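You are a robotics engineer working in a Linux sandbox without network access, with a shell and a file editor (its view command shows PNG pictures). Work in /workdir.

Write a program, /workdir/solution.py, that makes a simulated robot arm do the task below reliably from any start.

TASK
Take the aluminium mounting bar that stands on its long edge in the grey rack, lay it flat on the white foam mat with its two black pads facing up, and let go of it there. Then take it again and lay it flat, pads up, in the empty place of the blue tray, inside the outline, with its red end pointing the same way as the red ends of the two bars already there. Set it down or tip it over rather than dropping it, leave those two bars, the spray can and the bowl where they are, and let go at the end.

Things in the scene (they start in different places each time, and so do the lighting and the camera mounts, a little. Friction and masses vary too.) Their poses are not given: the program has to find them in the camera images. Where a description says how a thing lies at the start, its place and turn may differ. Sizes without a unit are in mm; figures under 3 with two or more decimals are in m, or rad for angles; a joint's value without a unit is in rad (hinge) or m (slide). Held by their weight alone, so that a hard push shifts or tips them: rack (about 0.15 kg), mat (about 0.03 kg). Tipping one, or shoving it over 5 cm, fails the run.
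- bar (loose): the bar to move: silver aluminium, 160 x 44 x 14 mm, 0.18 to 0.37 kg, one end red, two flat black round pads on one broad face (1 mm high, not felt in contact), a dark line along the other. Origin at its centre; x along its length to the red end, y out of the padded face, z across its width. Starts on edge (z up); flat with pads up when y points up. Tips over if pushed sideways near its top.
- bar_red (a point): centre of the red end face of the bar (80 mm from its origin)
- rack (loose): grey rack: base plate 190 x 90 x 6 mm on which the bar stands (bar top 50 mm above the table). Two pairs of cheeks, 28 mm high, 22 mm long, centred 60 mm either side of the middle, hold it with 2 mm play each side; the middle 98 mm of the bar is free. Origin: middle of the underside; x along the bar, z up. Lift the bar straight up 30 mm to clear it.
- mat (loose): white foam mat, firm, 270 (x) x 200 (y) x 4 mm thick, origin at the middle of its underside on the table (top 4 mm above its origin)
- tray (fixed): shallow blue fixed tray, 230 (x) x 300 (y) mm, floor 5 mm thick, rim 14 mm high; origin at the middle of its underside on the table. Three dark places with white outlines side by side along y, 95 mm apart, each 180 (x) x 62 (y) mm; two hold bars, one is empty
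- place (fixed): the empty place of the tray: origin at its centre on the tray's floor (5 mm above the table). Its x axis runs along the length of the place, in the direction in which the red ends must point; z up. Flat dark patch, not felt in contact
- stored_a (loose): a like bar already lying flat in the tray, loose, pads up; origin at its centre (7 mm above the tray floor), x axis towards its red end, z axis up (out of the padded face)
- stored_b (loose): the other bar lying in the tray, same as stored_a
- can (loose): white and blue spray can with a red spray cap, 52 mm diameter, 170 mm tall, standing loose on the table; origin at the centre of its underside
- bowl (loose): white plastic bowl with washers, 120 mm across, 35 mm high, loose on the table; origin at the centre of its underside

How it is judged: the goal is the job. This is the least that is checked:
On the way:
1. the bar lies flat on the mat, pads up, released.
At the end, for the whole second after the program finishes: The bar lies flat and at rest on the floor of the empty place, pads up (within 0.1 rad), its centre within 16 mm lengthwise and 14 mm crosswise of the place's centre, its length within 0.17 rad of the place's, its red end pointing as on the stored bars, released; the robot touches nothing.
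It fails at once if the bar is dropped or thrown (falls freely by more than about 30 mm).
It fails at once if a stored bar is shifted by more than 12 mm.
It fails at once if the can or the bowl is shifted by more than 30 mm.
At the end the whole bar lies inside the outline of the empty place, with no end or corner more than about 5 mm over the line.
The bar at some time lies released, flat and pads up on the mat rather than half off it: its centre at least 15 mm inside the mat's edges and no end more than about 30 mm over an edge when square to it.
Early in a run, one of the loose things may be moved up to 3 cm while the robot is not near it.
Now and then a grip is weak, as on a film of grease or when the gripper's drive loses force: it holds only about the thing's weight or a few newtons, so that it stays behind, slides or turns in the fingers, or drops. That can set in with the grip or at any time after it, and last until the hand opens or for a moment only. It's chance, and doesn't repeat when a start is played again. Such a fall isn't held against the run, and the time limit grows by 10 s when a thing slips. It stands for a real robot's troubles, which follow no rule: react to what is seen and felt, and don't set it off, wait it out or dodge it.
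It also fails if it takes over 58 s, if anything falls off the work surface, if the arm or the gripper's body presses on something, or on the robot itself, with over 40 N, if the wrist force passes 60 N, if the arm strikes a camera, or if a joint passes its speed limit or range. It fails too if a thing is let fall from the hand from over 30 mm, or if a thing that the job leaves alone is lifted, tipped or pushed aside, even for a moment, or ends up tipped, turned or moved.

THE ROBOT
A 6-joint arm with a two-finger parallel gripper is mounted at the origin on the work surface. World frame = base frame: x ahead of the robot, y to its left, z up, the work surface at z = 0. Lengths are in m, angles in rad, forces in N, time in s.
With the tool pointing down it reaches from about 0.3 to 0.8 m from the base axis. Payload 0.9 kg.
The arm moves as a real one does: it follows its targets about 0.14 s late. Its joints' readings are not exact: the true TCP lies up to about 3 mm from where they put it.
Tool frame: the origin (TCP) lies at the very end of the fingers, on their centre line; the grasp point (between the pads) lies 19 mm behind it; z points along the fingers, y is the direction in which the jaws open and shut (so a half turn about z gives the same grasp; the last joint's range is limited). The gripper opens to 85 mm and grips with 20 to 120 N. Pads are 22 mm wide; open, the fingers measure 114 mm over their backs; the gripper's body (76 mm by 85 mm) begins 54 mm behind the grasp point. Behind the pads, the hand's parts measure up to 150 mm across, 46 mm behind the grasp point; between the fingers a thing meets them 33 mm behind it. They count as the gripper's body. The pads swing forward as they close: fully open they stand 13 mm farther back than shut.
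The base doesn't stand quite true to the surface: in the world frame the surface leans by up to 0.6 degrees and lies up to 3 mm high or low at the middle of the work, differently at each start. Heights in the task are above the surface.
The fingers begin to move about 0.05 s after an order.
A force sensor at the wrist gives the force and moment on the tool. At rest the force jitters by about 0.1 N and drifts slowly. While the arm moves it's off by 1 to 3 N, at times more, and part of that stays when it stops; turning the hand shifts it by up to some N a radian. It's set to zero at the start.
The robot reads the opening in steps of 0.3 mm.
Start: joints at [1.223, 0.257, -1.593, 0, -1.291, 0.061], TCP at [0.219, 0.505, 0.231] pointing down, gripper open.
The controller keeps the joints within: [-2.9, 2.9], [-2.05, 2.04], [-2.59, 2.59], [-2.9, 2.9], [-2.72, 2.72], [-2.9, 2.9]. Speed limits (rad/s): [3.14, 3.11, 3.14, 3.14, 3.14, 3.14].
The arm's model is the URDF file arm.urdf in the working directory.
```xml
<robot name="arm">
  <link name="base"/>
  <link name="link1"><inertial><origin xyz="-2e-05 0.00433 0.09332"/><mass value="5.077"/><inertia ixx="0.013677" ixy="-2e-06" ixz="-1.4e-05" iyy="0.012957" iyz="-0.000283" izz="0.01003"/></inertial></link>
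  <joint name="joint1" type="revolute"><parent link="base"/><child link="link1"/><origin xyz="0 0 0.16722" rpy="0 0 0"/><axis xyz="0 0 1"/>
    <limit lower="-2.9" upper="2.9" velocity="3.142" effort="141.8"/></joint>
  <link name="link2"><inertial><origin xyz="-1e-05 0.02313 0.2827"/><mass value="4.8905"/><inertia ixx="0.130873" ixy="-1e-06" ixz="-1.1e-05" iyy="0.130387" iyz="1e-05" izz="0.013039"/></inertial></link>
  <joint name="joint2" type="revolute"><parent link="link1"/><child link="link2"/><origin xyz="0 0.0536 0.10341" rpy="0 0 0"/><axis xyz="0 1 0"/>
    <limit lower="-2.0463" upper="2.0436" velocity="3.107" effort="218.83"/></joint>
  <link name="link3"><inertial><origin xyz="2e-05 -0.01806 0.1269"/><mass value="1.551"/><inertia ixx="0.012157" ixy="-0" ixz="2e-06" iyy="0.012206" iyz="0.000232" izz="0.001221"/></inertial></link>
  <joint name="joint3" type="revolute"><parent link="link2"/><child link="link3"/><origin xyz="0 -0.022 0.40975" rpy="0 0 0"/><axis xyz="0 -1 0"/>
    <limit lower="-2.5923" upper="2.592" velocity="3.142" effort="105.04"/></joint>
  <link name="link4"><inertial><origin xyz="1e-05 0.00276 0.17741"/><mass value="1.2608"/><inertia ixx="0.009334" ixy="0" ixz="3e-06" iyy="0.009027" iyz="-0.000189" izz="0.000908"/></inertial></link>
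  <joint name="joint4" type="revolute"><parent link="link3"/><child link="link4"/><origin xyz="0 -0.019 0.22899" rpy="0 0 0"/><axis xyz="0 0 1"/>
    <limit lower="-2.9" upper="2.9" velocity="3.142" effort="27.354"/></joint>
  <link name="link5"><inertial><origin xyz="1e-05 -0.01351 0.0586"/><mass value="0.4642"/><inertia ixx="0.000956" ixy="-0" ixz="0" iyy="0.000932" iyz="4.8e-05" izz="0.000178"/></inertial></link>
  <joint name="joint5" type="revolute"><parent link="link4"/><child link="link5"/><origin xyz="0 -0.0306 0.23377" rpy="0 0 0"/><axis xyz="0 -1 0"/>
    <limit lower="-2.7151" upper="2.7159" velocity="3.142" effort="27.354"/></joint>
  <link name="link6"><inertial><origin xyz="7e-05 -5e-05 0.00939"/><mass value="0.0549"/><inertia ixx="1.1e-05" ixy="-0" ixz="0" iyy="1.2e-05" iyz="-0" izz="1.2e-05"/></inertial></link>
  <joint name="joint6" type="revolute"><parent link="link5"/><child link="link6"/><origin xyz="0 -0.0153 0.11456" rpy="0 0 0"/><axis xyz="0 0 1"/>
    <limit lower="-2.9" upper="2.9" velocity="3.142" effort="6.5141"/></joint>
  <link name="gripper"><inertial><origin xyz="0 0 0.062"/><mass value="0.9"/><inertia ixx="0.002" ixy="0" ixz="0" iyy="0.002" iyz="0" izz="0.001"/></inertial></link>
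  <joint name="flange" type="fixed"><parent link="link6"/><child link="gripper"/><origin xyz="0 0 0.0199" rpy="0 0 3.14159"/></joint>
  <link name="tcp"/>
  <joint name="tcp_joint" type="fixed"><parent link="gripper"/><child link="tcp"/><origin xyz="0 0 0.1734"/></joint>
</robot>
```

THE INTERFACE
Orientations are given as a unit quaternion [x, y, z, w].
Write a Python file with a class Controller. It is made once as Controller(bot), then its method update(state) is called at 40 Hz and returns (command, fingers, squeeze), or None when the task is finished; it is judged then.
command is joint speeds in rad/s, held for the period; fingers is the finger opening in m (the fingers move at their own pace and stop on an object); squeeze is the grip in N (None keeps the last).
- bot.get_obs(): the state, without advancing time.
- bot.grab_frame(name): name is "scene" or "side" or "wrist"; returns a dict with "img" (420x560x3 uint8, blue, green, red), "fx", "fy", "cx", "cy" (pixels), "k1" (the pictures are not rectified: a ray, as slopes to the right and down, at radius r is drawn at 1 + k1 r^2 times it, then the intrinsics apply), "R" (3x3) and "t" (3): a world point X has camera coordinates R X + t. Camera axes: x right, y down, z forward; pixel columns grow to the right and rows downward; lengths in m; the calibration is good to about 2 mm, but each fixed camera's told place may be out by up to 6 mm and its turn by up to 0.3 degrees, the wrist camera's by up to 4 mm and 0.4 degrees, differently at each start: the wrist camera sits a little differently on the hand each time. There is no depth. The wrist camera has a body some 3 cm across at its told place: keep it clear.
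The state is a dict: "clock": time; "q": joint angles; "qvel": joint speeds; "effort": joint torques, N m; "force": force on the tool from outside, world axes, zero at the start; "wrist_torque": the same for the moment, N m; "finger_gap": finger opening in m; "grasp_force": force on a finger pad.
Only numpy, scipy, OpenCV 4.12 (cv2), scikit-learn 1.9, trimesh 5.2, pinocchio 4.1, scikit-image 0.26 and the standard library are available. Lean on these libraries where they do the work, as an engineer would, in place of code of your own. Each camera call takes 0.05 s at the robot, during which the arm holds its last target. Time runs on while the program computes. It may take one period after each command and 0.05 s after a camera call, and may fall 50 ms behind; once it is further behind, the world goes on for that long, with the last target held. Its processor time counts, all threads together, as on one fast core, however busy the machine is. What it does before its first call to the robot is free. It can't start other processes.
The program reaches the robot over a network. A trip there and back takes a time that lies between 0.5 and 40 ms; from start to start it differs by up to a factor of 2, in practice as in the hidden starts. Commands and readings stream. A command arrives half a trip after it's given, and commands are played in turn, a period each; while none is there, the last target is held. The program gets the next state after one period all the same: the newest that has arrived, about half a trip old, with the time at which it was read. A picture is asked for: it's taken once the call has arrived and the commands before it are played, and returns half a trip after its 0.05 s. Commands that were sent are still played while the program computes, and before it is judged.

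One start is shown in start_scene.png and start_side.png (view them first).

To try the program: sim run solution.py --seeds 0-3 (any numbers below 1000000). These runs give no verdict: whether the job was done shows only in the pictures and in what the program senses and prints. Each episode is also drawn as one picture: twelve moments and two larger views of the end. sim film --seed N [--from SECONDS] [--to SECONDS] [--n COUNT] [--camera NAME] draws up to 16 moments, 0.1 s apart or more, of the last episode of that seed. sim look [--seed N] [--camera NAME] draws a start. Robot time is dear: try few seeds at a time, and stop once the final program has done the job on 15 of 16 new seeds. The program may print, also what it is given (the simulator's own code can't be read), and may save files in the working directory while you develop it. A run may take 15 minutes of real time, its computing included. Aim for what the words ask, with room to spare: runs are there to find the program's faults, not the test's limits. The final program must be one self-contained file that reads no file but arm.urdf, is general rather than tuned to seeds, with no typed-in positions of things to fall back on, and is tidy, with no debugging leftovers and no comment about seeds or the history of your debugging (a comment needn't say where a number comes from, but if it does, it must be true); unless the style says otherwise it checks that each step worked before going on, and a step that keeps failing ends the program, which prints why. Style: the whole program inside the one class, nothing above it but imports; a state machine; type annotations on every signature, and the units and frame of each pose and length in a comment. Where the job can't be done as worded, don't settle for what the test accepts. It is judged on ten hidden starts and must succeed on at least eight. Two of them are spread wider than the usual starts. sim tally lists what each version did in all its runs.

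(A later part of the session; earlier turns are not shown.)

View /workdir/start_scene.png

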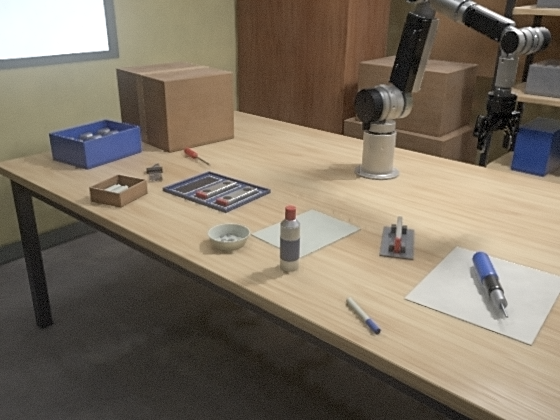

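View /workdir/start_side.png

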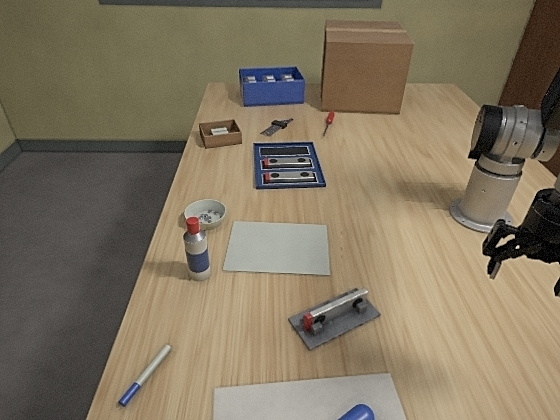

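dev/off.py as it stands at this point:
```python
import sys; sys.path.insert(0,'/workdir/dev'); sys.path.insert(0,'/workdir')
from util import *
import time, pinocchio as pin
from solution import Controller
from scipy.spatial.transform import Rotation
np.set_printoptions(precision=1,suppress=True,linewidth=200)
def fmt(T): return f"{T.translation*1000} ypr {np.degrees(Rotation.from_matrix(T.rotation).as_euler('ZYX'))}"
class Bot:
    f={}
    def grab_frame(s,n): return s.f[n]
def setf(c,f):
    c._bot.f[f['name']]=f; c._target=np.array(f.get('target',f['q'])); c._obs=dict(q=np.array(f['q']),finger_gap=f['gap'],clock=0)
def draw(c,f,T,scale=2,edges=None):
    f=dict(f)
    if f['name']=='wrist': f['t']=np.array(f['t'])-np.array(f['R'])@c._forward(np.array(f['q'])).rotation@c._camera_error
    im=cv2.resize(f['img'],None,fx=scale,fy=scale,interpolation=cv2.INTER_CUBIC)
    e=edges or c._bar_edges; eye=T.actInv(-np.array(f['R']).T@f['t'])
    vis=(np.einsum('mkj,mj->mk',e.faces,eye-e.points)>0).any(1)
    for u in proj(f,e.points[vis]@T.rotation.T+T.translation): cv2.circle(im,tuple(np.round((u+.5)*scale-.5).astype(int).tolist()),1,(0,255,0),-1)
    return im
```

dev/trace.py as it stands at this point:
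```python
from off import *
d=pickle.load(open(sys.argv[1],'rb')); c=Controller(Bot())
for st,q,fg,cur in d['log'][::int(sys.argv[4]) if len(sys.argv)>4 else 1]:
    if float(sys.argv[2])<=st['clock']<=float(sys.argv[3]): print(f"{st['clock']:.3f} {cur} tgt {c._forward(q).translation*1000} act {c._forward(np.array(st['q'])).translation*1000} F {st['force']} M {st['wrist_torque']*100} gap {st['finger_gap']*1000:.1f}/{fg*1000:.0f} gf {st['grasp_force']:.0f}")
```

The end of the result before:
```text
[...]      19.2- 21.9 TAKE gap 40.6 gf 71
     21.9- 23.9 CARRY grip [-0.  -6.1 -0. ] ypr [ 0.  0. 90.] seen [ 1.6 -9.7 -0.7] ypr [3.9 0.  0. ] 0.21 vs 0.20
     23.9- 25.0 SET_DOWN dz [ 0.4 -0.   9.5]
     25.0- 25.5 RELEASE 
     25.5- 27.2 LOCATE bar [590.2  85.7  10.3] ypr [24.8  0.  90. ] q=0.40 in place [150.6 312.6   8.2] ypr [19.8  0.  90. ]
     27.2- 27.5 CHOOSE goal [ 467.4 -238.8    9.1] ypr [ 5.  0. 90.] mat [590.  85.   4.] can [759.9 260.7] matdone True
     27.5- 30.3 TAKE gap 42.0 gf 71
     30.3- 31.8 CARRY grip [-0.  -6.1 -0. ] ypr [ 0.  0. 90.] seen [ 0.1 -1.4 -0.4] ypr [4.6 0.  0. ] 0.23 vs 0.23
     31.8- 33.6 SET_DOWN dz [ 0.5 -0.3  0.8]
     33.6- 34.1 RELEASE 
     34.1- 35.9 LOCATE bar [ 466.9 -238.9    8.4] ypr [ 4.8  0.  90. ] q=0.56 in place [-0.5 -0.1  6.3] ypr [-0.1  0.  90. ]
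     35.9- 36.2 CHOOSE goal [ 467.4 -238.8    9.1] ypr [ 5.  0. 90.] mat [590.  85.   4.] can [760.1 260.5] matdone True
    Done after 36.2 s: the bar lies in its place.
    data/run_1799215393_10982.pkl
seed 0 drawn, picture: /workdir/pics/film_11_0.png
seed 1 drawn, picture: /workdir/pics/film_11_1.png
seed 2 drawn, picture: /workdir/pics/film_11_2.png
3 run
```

```bash
cd /workdir; cat > dev/t4.py <<'E'
from off import *
ims=[]
for p in sorted(glob.glob('/workdir/data/run_17992153*')):
    d=pickle.load(open(p,'rb')); c=Controller(Bot()); c._camera_error=d['camerr']
    fs=[f for f in d['frames'] if f['state']=='CARRY']
    for f in (fs[0],fs[-1]):
        tool=c._forward(f['q']); c._grip=c._edge_grip(1,-1) if f['gap']<.02 else c._flat_grip(1)
        if (c._grip.rotation[0,0]<0): c._grip=c._edge_grip(1,1) if f['gap']<.02 else c._flat_grip(-1)
        ims.append(draw(c,f,tool*c._grip.inverse(),3)[150:850,650:1250])
cv2.imwrite('/workdir/m.png',np.vstack([np.hstack(ims[:3]),np.hstack(ims[3:6])]))
E
python dev/t4.py; python dev/trace.py data/run_1799215397_10981.pkl 6.3 7.2 1 | cut -c1-120;  python dev/trace.py data/run_1799215393_10980.pkl 27.8 33 3 | cut -c1-160
```

View /workdir/m.png

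```text
6.300 TAKE tgt [ 484.6 -208.    24.4] act [ 487.1 -208.8   33.4] F [-0.6  0.2 -0.3] M [ 0.9  0.6 -0.5] gap 36.1/36 gf 0
6.325 TAKE tgt [ 484.6 -208.    23.2] act [ 487.3 -208.8   32.3] F [-0.8  0.1 -0.2] M [-0.3 -1.   0. ] gap 36.1/36 gf 0
6.350 TAKE tgt [ 484.6 -208.    22.1] act [ 487.3 -208.9   31.1] F [-0.8  0.  -0.2] M [-0.2 -1.  -0.5] gap 36.1/36 gf 0
6.375 TAKE tgt [ 484.6 -208.    21. ] act [ 487.3 -208.9   29.9] F [-0.9  0.3  0. ] M [-0.8 -0.7 -0.3] gap 36.1/36 gf 0
6.400 TAKE tgt [ 484.6 -208.    19.9] act [ 487.1 -208.8   28.6] F [-0.6  0.6  0.5] M [-0.9  0.6 -1. ] gap 36.1/36 gf 0
6.425 TAKE tgt [ 484.6 -208.    18.7] act [ 486.9 -208.8   27.3] F [-0.2  0.6  0.3] M [ 0.2 -0.7 -0.3] gap 36.1/36 gf 0
6.450 TAKE tgt [ 484.6 -208.    17.6] act [ 486.6 -208.7   26.1] F [-0.3  0.2 -0.1] M [-0.4  0.2  0.7] gap 36.1/36 gf 0
6.475 TAKE tgt [ 484.6 -208.    16.5] act [ 486.4 -208.6   24.8] F [-0.2  0.  -0.3] M [-0.1 -0.1  0.3] gap 36.1/36 gf 0
6.500 TAKE tgt [ 484.6 -208.    15.4] act [ 486.2 -208.6   23.5] F [-0.3 -0.2 -0.2] M [-0.5 -0.1 -0.3] gap 36.1/36 gf 0
6.525 TAKE tgt [ 484.6 -208.    14.4] act [ 486.1 -208.5   22.3] F [-0.3 -0.1  0.1] M [-0.9  1.   0.5] gap 36.1/36 gf 0
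6.550 TAKE tgt [ 484.6 -208.    14. ] act [ 485.9 -208.5   21.1] F [-0.5  0.7  0.4] M [ 0.5  0.7 -0.3] gap 36.1/36 gf 0
6.575 TAKE tgt [ 485.9 -208.5   19.9] act [ 485.9 -208.5   19.9] F [-3.7  0.5 20.5] M [-66.2  43.7  -0.3] gap 36.1/36 gf
6.600 TAKE tgt [ 485.9 -208.5   19.9] act [ 485.9 -208.7   19.6] F [-7.2  7.3 49.6] M [ 29.2 163.1 -19. ] gap 36.1/36 gf
6.625 TAKE tgt [ 485.9 -208.5   19.9] act [ 485.9 -208.8   19.6] F [-9.  10.5 52.2] M [ 86.1 199.6 -24.2] gap 36.1/36 gf
6.650 TAKE tgt [ 485.9 -208.5   19.9] act [ 485.9 -208.8   19.6] F [-9.6 10.6 49.2] M [ 97.1 203.6 -23.8] gap 36.1/36 gf
6.675 TAKE tgt [ 485.9 -208.5   19.9] act [ 485.9 -208.8   19.7] F [-8.5 10.3 45. ] M [100.9 181.2 -22.6] gap 36.1/36 gf
6.700 TAKE tgt [ 485.9 -208.5   19.9] act [ 486.  -208.8   19.7] F [-6.2  6.7 37.2] M [ 57.4 131.5 -15.8] gap 36.1/36 gf
6.725 TAKE tgt [ 485.9 -208.5   19.9] act [ 486.  -208.8   19.8] F [-6.3  7.  33.9] M [ 63.3 132.1 -16.6] gap 36.1/36 gf
6.750 RECOVER tgt [ 485.9 -208.5   19.9] act [ 486.  -208.8   19.8] F [-6.1  7.2 32.2] M [ 65.9 128.7 -15.4] gap 36.1/36
6.775 RECOVER tgt [ 485.9 -208.5   19.9] act [ 486.  -208.8   19.8] F [-6.1  7.1 31.9] M [ 67.  128.1 -15.3] gap 36.1/36
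6.800 RECOVER tgt [ 485.9 -208.5   19.9] act [ 486.  -208.8   19.8] F [-6.2  7.2 31.7] M [ 67.4 128.1 -15.9] gap 36.1/36
6.825 RECOVER tgt [ 485.9 -208.5   19.9] act [ 486.  -208.8   19.8] F [-6.2  7.1 32. ] M [ 66.4 128.1 -16.5] gap 36.1/36
6.850 RECOVER tgt [ 485.9 -208.5   19.9] act [ 486.  -208.8   19.8] F [-5.8  7.1 31.7] M [ 65.6 122.  -15. ] gap 36.1/36
6.875 RECOVER tgt [ 485.9 -208.5   19.9] act [ 486.  -208.8   19.8] F [-5.6  7.  31.5] M [ 64.7 116.2 -15.1] gap 36.1/36
6.900 RECOVER tgt [ 485.9 -208.5   19.9] act [ 486.  -208.8   19.8] F [-5.6  6.9 31.5] M [ 64.7 116.9 -15.1] gap 36.1/36
6.925 RECOVER tgt [ 485.9 -208.5   19.9] act [ 486.  -208.8   19.8] F [-5.5  7.  31.5] M [ 64.4 116.8 -15.1] gap 36.1/36
6.950 RECOVER tgt [ 485.9 -208.5   19.9] act [ 486.  -208.8   19.8] F [-5.5  7.  31.4] M [ 63.8 116.6 -14.6] gap 36.1/36
6.975 RECOVER tgt [ 485.9 -208.5   19.9] act [ 486.  -208.8   19.8] F [-5.7  6.9 31.5] M [ 63.9 117.1 -14.9] gap 36.1/36
7.000 RECOVER tgt [ 485.9 -208.5   19.9] act [ 486.  -208.8   19.8] F [-5.6  7.  31.5] M [ 65.3 117.1 -14.9] gap 36.1/36
7.025 RECOVER tgt [ 485.9 -208.5   19.9] act [ 486.  -208.8   19.8] F [-5.7  7.  31.5] M [ 64.6 117.  -14.7] gap 36.1/36
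7.050 RECOVER tgt [ 485.9 -208.5   19.9] act [ 486.  -208.8   19.8] F [-5.5  6.9 31.4] M [ 64.8 117.  -14.6] gap 36.1/50
7.075 RECOVER tgt [ 485.9 -208.5   19.9] act [ 486.  -208.8   19.8] F [-5.6  7.  31.6] M [ 64.7 116.7 -14.5] gap 36.1/50
7.100 RECOVER tgt [ 485.9 -208.5   19.9] act [ 486.  -208.8   19.8] F [-5.6  6.9 31.4] M [ 63.9 116.8 -15.1] gap 36.1/50
7.125 RECOVER tgt [ 485.9 -208.5   19.9] act [ 486.1 -208.8   19.7] F [ 2.   5.3 15.1] M [ 42.7 -27.6   1.3] gap 38.5/50
7.150 RECOVER tgt [ 485.9 -208.5   19.9] act [ 485.9 -208.8   19.5] F [-0.4  1.3 -0. ] M [ 8.  -1.5  0.4] gap 42.0/50 gf
7.175 RECOVER tgt [ 485.9 -208.5   19.9] act [ 486.  -208.8   19.5] F [-0.4  0.1  0.5] M [-1.1 -2.2 -1. ] gap 45.5/50 gf
7.200 RECOVER tgt [ 485.9 -208.5   19.9] act [ 485.9 -208.8   19.5] F [-1.   0.2 -0.2] M [-0.   2.3  0.1] gap 48.9/50 gf
27.867 TAKE tgt [616.8 129.3  14.3] act [619.  130.1  23.8] F [ 0.4 -0.8  0.2] M [-0.2 -2.2 -0.2] gap 65.9/66 gf 0
27.942 TAKE tgt [616.8 129.3  11. ] act [618.4 130.   19.7] F [ 0.2 -0.9  0.1] M [-1.3 -0.6 -1. ] gap 65.9/66 gf 0
28.017 TAKE tgt [616.8 129.3  10. ] act [618.  129.9  16. ] F [ 0.9 -0.3  0.1] M [-1.4 -2.1 -1. ] gap 65.9/66 gf 0
28.092 TAKE tgt [616.8 129.3   8.9] act [617.6 129.8  12.8] F [ 1.  -0.4 -0.2] M [-1.4 -3.9 -0.6] gap 65.9/66 gf 0
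28.167 TAKE tgt [616.8 129.3   7.9] act [617.4 129.7  10.8] F [ 0.8 -0.1 -0.1] M [-1.  -1.4 -0.8] gap 65.9/66 gf 0
28.242 TAKE tgt [616.8 129.3   7. ] act [617.4 129.7   9.7] F [ 0.4 -0.5 -0.2] M [-1.6 -2.5 -0.6] gap 65.9/66 gf 0
28.317 TAKE tgt [616.8 129.3   7. ] act [617.5 129.7   8.8] F [ 0.4 -0.2  0.1] M [-0.7 -2.7 -0.4] gap 65.9/66 gf 0
28.392 TAKE tgt [616.8 129.3   7. ] act [617.4 129.7   8. ] F [ 0.7 -0.4  0.1] M [-2.  -2.7 -1.1] gap 65.9/66 gf 0
28.467 TAKE tgt [616.8 129.3   7. ] act [617.3 129.7   7.7] F [ 0.7 -0.4  0.1] M [-0.9 -2.8 -1.5] gap 65.9/0 gf 0
28.542 TAKE tgt [616.8 129.3   7. ] act [617.4 129.6   7.6] F [ 0.8 -0.5 -0.1] M [-1.8 -3.2 -1. ] gap 61.4/0 gf 0
28.617 TAKE tgt [616.8 129.3   7. ] act [617.4 129.5   7.6] F [ 0.8 -0.4  0. ] M [-1.7 -2.5 -0.9] gap 50.3/0 gf 0
28.692 TAKE tgt [616.8 129.3   7. ] act [617.7 129.5   7.9] F [-1.7  2.4 14.4] M [61.6 44.6  2.5] gap 43.4/0 gf 27
28.767 TAKE tgt [616.8 129.3   7.1] act [617.7 129.5   7.8] F [-0.9  1.3 13.6] M [37.1 27.9  1.5] gap 43.4/0 gf 27
28.842 TAKE tgt [616.8 129.3   9.4] act [617.7 129.5   7.8] F [-0.9  1.6 14.1] M [38.4 27.4  1.7] gap 43.4/0 gf 27
28.917 TAKE tgt [616.8 129.3  10.1] act [617.7 129.5   7.8] F [-1.   1.3 13.9] M [38.3 27.6  2. ] gap 43.4/0 gf 27
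28.992 TAKE tgt [616.8 129.3  13.3] act [617.8 129.5   8.2] F [3.7 1.2 9.8] M [ 36.9 -54.2   1.3] gap 42.3/0 gf 72
29.067 TAKE tgt [616.8 129.3  22.5] act [617.7 129.5   8.2] F [3.  0.3 3.8] M [ 17.9 -41.9  -0. ] gap 42.3/0 gf 71
29.142 TAKE tgt [616.8 129.3  34.4] act [615.7 128.9   9.5] F [ 1.  -0.8 -4.6] M [-2.2 -0.1 -1.5] gap 42.3/0 gf 71
29.217 TAKE tgt [616.8 129.3  43.6] act [613.7 128.4  16.1] F [ 0.9 -1.2 -4.5] M [-1.4 -1.5 -0.6] gap 42.3/0 gf 71
29.292 TAKE tgt [616.8 129.3  46.8] act [613.5 128.4  27.5] F [-0.7 -0.9 -3.3] M [-2.4  4.5 -1. ] gap 42.3/0 gf 71
29.367 CARRY tgt [616.8 129.2  46.9] act [615.8 129.   39.4] F [ 0.7 -0.9 -1.7] M [-0.8 -3.6  0.4] gap 42.3/0 gf 71
29.442 CARRY tgt [616.9 126.8  46.9] act [617.4 129.4  46. ] F [ 1.  -0.2 -1.8] M [-0.3 -5.7 -0.7] gap 42.3/0 gf 71
29.517 CARRY tgt [616.9 119.8  46.9] act [617.3 129.2  47.3] F [ 0.2  0.3 -3.3] M [ 1.7  0.7 -0.2] gap 42.3/0 gf 71
29.592 CARRY tgt [616.8 106.9  46.9] act [617.5 127.2  47.3] F [-0.3  0.8 -3.9] M [ 7.5  1.9 -0.1] gap 42.3/0 gf 71
29.667 CARRY tgt [616.2  87.9  46.9] act [618.5 121.3  47.9] F [ 1.   1.2 -3.9] M [14.3 -7.5  0.8] gap 42.3/0 gf 71
29.742 CARRY tgt [614.6  63.3  46.9] act [617.7 109.2  48. ] F [ 0.9  1.6 -3.4] M [14.2 -1.8 -0.4] gap 42.3/0 gf 71
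29.817 CARRY tgt [611.3  34.2  46.9] act [616.9  91.1  47.7] F [ 0.7  2.2 -3.3] M [11.6 -2.5 -0.7] gap 42.3/0 gf 71
29.892 CARRY tgt [606.    2.4  46.9] act [615.4  67.7  47.8] F [ 1.5  1.1 -4.4] M [10.  -5.6  0.5] gap 42.3/0 gf 71
29.967 CARRY tgt [598.8 -30.3  46.9] act [612.6  39.7  47.9] F [ 2.   1.3 -4.1] M [ 6.1 -6.7 -0.9] gap 42.3/0 gf 71
30.042 CARRY tgt [589.8 -61.8  46.9] act [607.9   8.5  47.9] F [ 1.  -0.6 -3.7] M [ 2.  -7.4 -0.5] gap 42.3/0 gf 71
30.117 CARRY tgt [580.  -90.6  46.9] act [601.1 -23.9  48. ] F [ 0.5 -1.  -1.6] M [-1.9 -6.2 -0.1] gap 42.3/0 gf 71
30.192 CARRY tgt [ 570.2 -115.2   46.9] act [592.7 -55.7  48.1] F [ 0.7 -1.6 -3. ] M [-7.4 -5.6 -0.4] gap 42.3/0 gf 71
30.267 CARRY tgt [ 561.5 -134.7   46.9] act [583.  -85.1  48.2] F [ 1.3 -0.2 -3.9] M [-9.5 -2.9 -0.8] gap 42.3/0 gf 71
30.342 CARRY tgt [ 554.6 -148.9   46.9] act [ 573.2 -110.6   48.2] F [ 0.7 -1.3 -4.3] M [-11.8  -0.6  -1.4] gap 42.3/0 gf 71
30.417 CARRY tgt [ 550.1 -157.7   46.9] act [ 564.2 -131.3   48.3] F [ 0.9 -2.1 -3.4] M [-14.    1.2  -1.3] gap 42.3/0 gf 71
30.492 CARRY tgt [ 547.8 -161.9   46.9] act [ 556.9 -146.7   48.3] F [ 0.2 -1.  -3.5] M [-12.9   3.1  -1.5] gap 42.3/0 gf 71
30.567 CARRY tgt [ 547.2 -163.    46.9] act [ 551.9 -156.7   48.3] F [ 0.  -2.4 -3. ] M [-13.    3.3  -1.3] gap 42.3/0 gf 71
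30.642 CARRY tgt [ 547.2 -163.    46.9] act [ 549.1 -161.6   48.1] F [-0.2 -1.3 -3.5] M [-9.5  2.7 -1.2] gap 42.3/0 gf 71
30.717 CARRY tgt [ 547.2 -163.    46.9] act [ 548.2 -162.9   47.8] F [ 0.1 -0.6 -3.3] M [-5.1  0.2 -0. ] gap 42.3/0 gf 71
30.850 SET_DOWN tgt [ 547.2 -163.    44.7] act [ 547.9 -162.9   47.5] F [ 0.7 -0.2 -3.1] M [-0.7 -2.4 -1.1] gap 42.3/0 gf 71
30.925 SET_DOWN tgt [ 547.2 -163.    41.3] act [ 547.9 -162.9   47.3] F [ 0.5 -0.4 -2.9] M [-0.6 -0.2  0. ] gap 42.3/0 gf 71
31.000 SET_DOWN tgt [ 547.2 -163.    37.9] act [ 548.6 -163.    47. ] F [ 0.5 -0.4 -2.9] M [-0.6 -1.8 -0.2] gap 42.3/0 gf 71
31.075 SET_DOWN tgt [ 547.2 -163.    34.5] act [ 549.2 -163.2   45.5] F [ 0.5 -0.7 -2.7] M [-1.1 -2.8 -1.1] gap 42.3/0 gf 71
31.150 SET_DOWN tgt [ 547.2 -163.    31.2] act [ 549.1 -163.1   41.9] F [ 0.7 -0.4 -2.9] M [-1. -3. -1.] gap 42.3/0 gf 71
31.225 SET_DOWN tgt [ 547.2 -163.    27.8] act [ 548.5 -163.    37.4] F [ 1.2 -0.4 -3.3] M [-1.8 -2.1 -0.8] gap 42.3/0 gf 71
31.300 SET_DOWN tgt [ 547.2 -163.    24.4] act [ 548.1 -162.9   33.1] F [ 0.7  0.  -3.5] M [-1.7 -1.7 -0.5] gap 42.3/0 gf 71
31.375 SET_DOWN tgt [ 547.2 -163.    21. ] act [ 547.9 -162.9   29.3] F [ 0.4 -0.5 -3.5] M [-1.1 -1.8  0.2] gap 42.3/0 gf 71
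31.450 SET_DOWN tgt [ 547.2 -163.    17.7] act [ 547.9 -162.9   25.7] F [ 0.3 -0.6 -2.9] M [-0.3 -3.1 -0.9] gap 42.3/0 gf 71
31.525 SET_DOWN tgt [ 547.2 -163.    16.8] act [ 547.9 -162.9   22.2] F [ 0.5 -0.4 -3.1] M [-0.9 -1.5 -0.5] gap 42.3/0 gf 71
31.600 SET_DOWN tgt [ 547.2 -163.    15.8] act [ 547.7 -162.8   19.2] F [ 0.4 -0.8 -3.4] M [-1.5 -1.2 -0.9] gap 42.3/0 gf 71
31.675 SET_DOWN tgt [ 547.2 -163.    14.7] act [ 547.5 -162.8   17.4] F [ 0.7 -0.4 -3.3] M [-1.8 -0.7 -0.6] gap 42.3/0 gf 71
31.750 SET_DOWN tgt [ 547.2 -163.    13.7] act [ 547.7 -162.8   16.4] F [ 0.5 -0.2 -3. ] M [-1.4 -1.8 -0.2] gap 42.3/0 gf 71
31.825 SET_DOWN tgt [ 547.2 -163.    12.6] act [ 547.9 -162.9   15.5] F [ 0.9 -0.3 -3.1] M [-1.3 -1.8 -0.7] gap 42.3/0 gf 71
31.900 SET_DOWN tgt [ 547.2 -163.    11.6] act [ 547.9 -162.9   14.5] F [ 0.7 -0.5 -3.3] M [-1.5 -2.6 -0.3] gap 42.3/0 gf 71
31.975 SET_DOWN tgt [ 547.2 -163.    10.5] act [ 547.9 -162.9   13.4] F [ 0.5 -0.5 -3.1] M [-1.7 -2.7 -1.2] gap 42.3/0 gf 71
32.050 SET_DOWN tgt [ 547.2 -163.     9.5] act [ 547.8 -162.9   12.3] F [ 0.7 -0.3 -3. ] M [-0.6 -1.7 -1. ] gap 42.3/0 gf 71
32.125 SET_DOWN tgt [ 547.2 -163.     8.4] act [ 547.8 -162.9   11.2] F [ 0.6 -0.3 -3. ] M [-2.  -2.2 -0.2] gap 42.3/0 gf 71
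32.200 SET_DOWN tgt [ 547.2 -163.     7.4] act [ 547.8 -162.8   10.2] F [ 0.6 -0.5 -3.2] M [-1.5 -1.7 -0.6] gap 42.3/0 gf 71
32.275 SET_DOWN tgt [ 547.2 -163.     6.3] act [ 547.8 -162.8    9.1] F [ 0.6 -0.6 -3.4] M [-1.3 -2.2 -0.6] gap 42.3/0 gf 71
32.350 SET_DOWN tgt [ 547.2 -163.     5.3] act [ 547.8 -162.9    8. ] F [ 0.4 -0.4 -3.4] M [-1.5 -2.2 -0.3] gap 42.3/0 gf 71
32.425 SET_DOWN tgt [ 547.8 -162.9    7.5] act [ 547.8 -162.9    7.5] F [-2.4  2.3 15.3] M [39.9 56.1  0.7] gap 42.3/0 gf 73
32.500 SET_DOWN tgt [ 547.8 -162.9    7.5] act [ 547.8 -162.9    7.5] F [-2.5  2.5 15.3] M [41.6 55.9  0.8] gap 42.3/0 gf 73
32.575 RELEASE tgt [ 547.8 -162.9    7.5] act [ 547.8 -162.9    7.5] F [-2.4  2.4 15.3] M [41.3 55.6 -0.6] gap 42.3/58 gf 73
32.650 RELEASE tgt [ 547.8 -162.9    7.5] act [ 547.7 -162.9    7.2] F [ 0.8 -0.3 -3.3] M [ 4.6 -1.4 -1.2] gap 43.7/58 gf 19
32.725 RELEASE tgt [ 547.8 -162.9    7.5] act [ 547.9 -162.9    7.3] F [ 1.3 -0.4  1.2] M [-2.3 -6.3 -0.8] gap 54.1/58 gf 0
32.800 RELEASE tgt [ 547.8 -162.9   11.7] act [ 547.8 -162.9    7.2] F [ 0.4 -0.4  0.1] M [-0.2 -1.5 -1.7] gap 57.9/58 gf 0
32.875 RELEASE tgt [ 547.8 -162.9   28.9] act [ 547.8 -162.9    7.3] F [ 0.7 -0.5  0.4] M [-0.8 -2.7 -0.5] gap 57.9/58 gf 0
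32.950 RELEASE tgt [ 547.8 -162.9   48.8] act [ 546.1 -162.5    9.6] F [ 1.  -0.7 -2.1] M [-2.4 -4.1 -1. ] gap 57.9/58 gf 0
```

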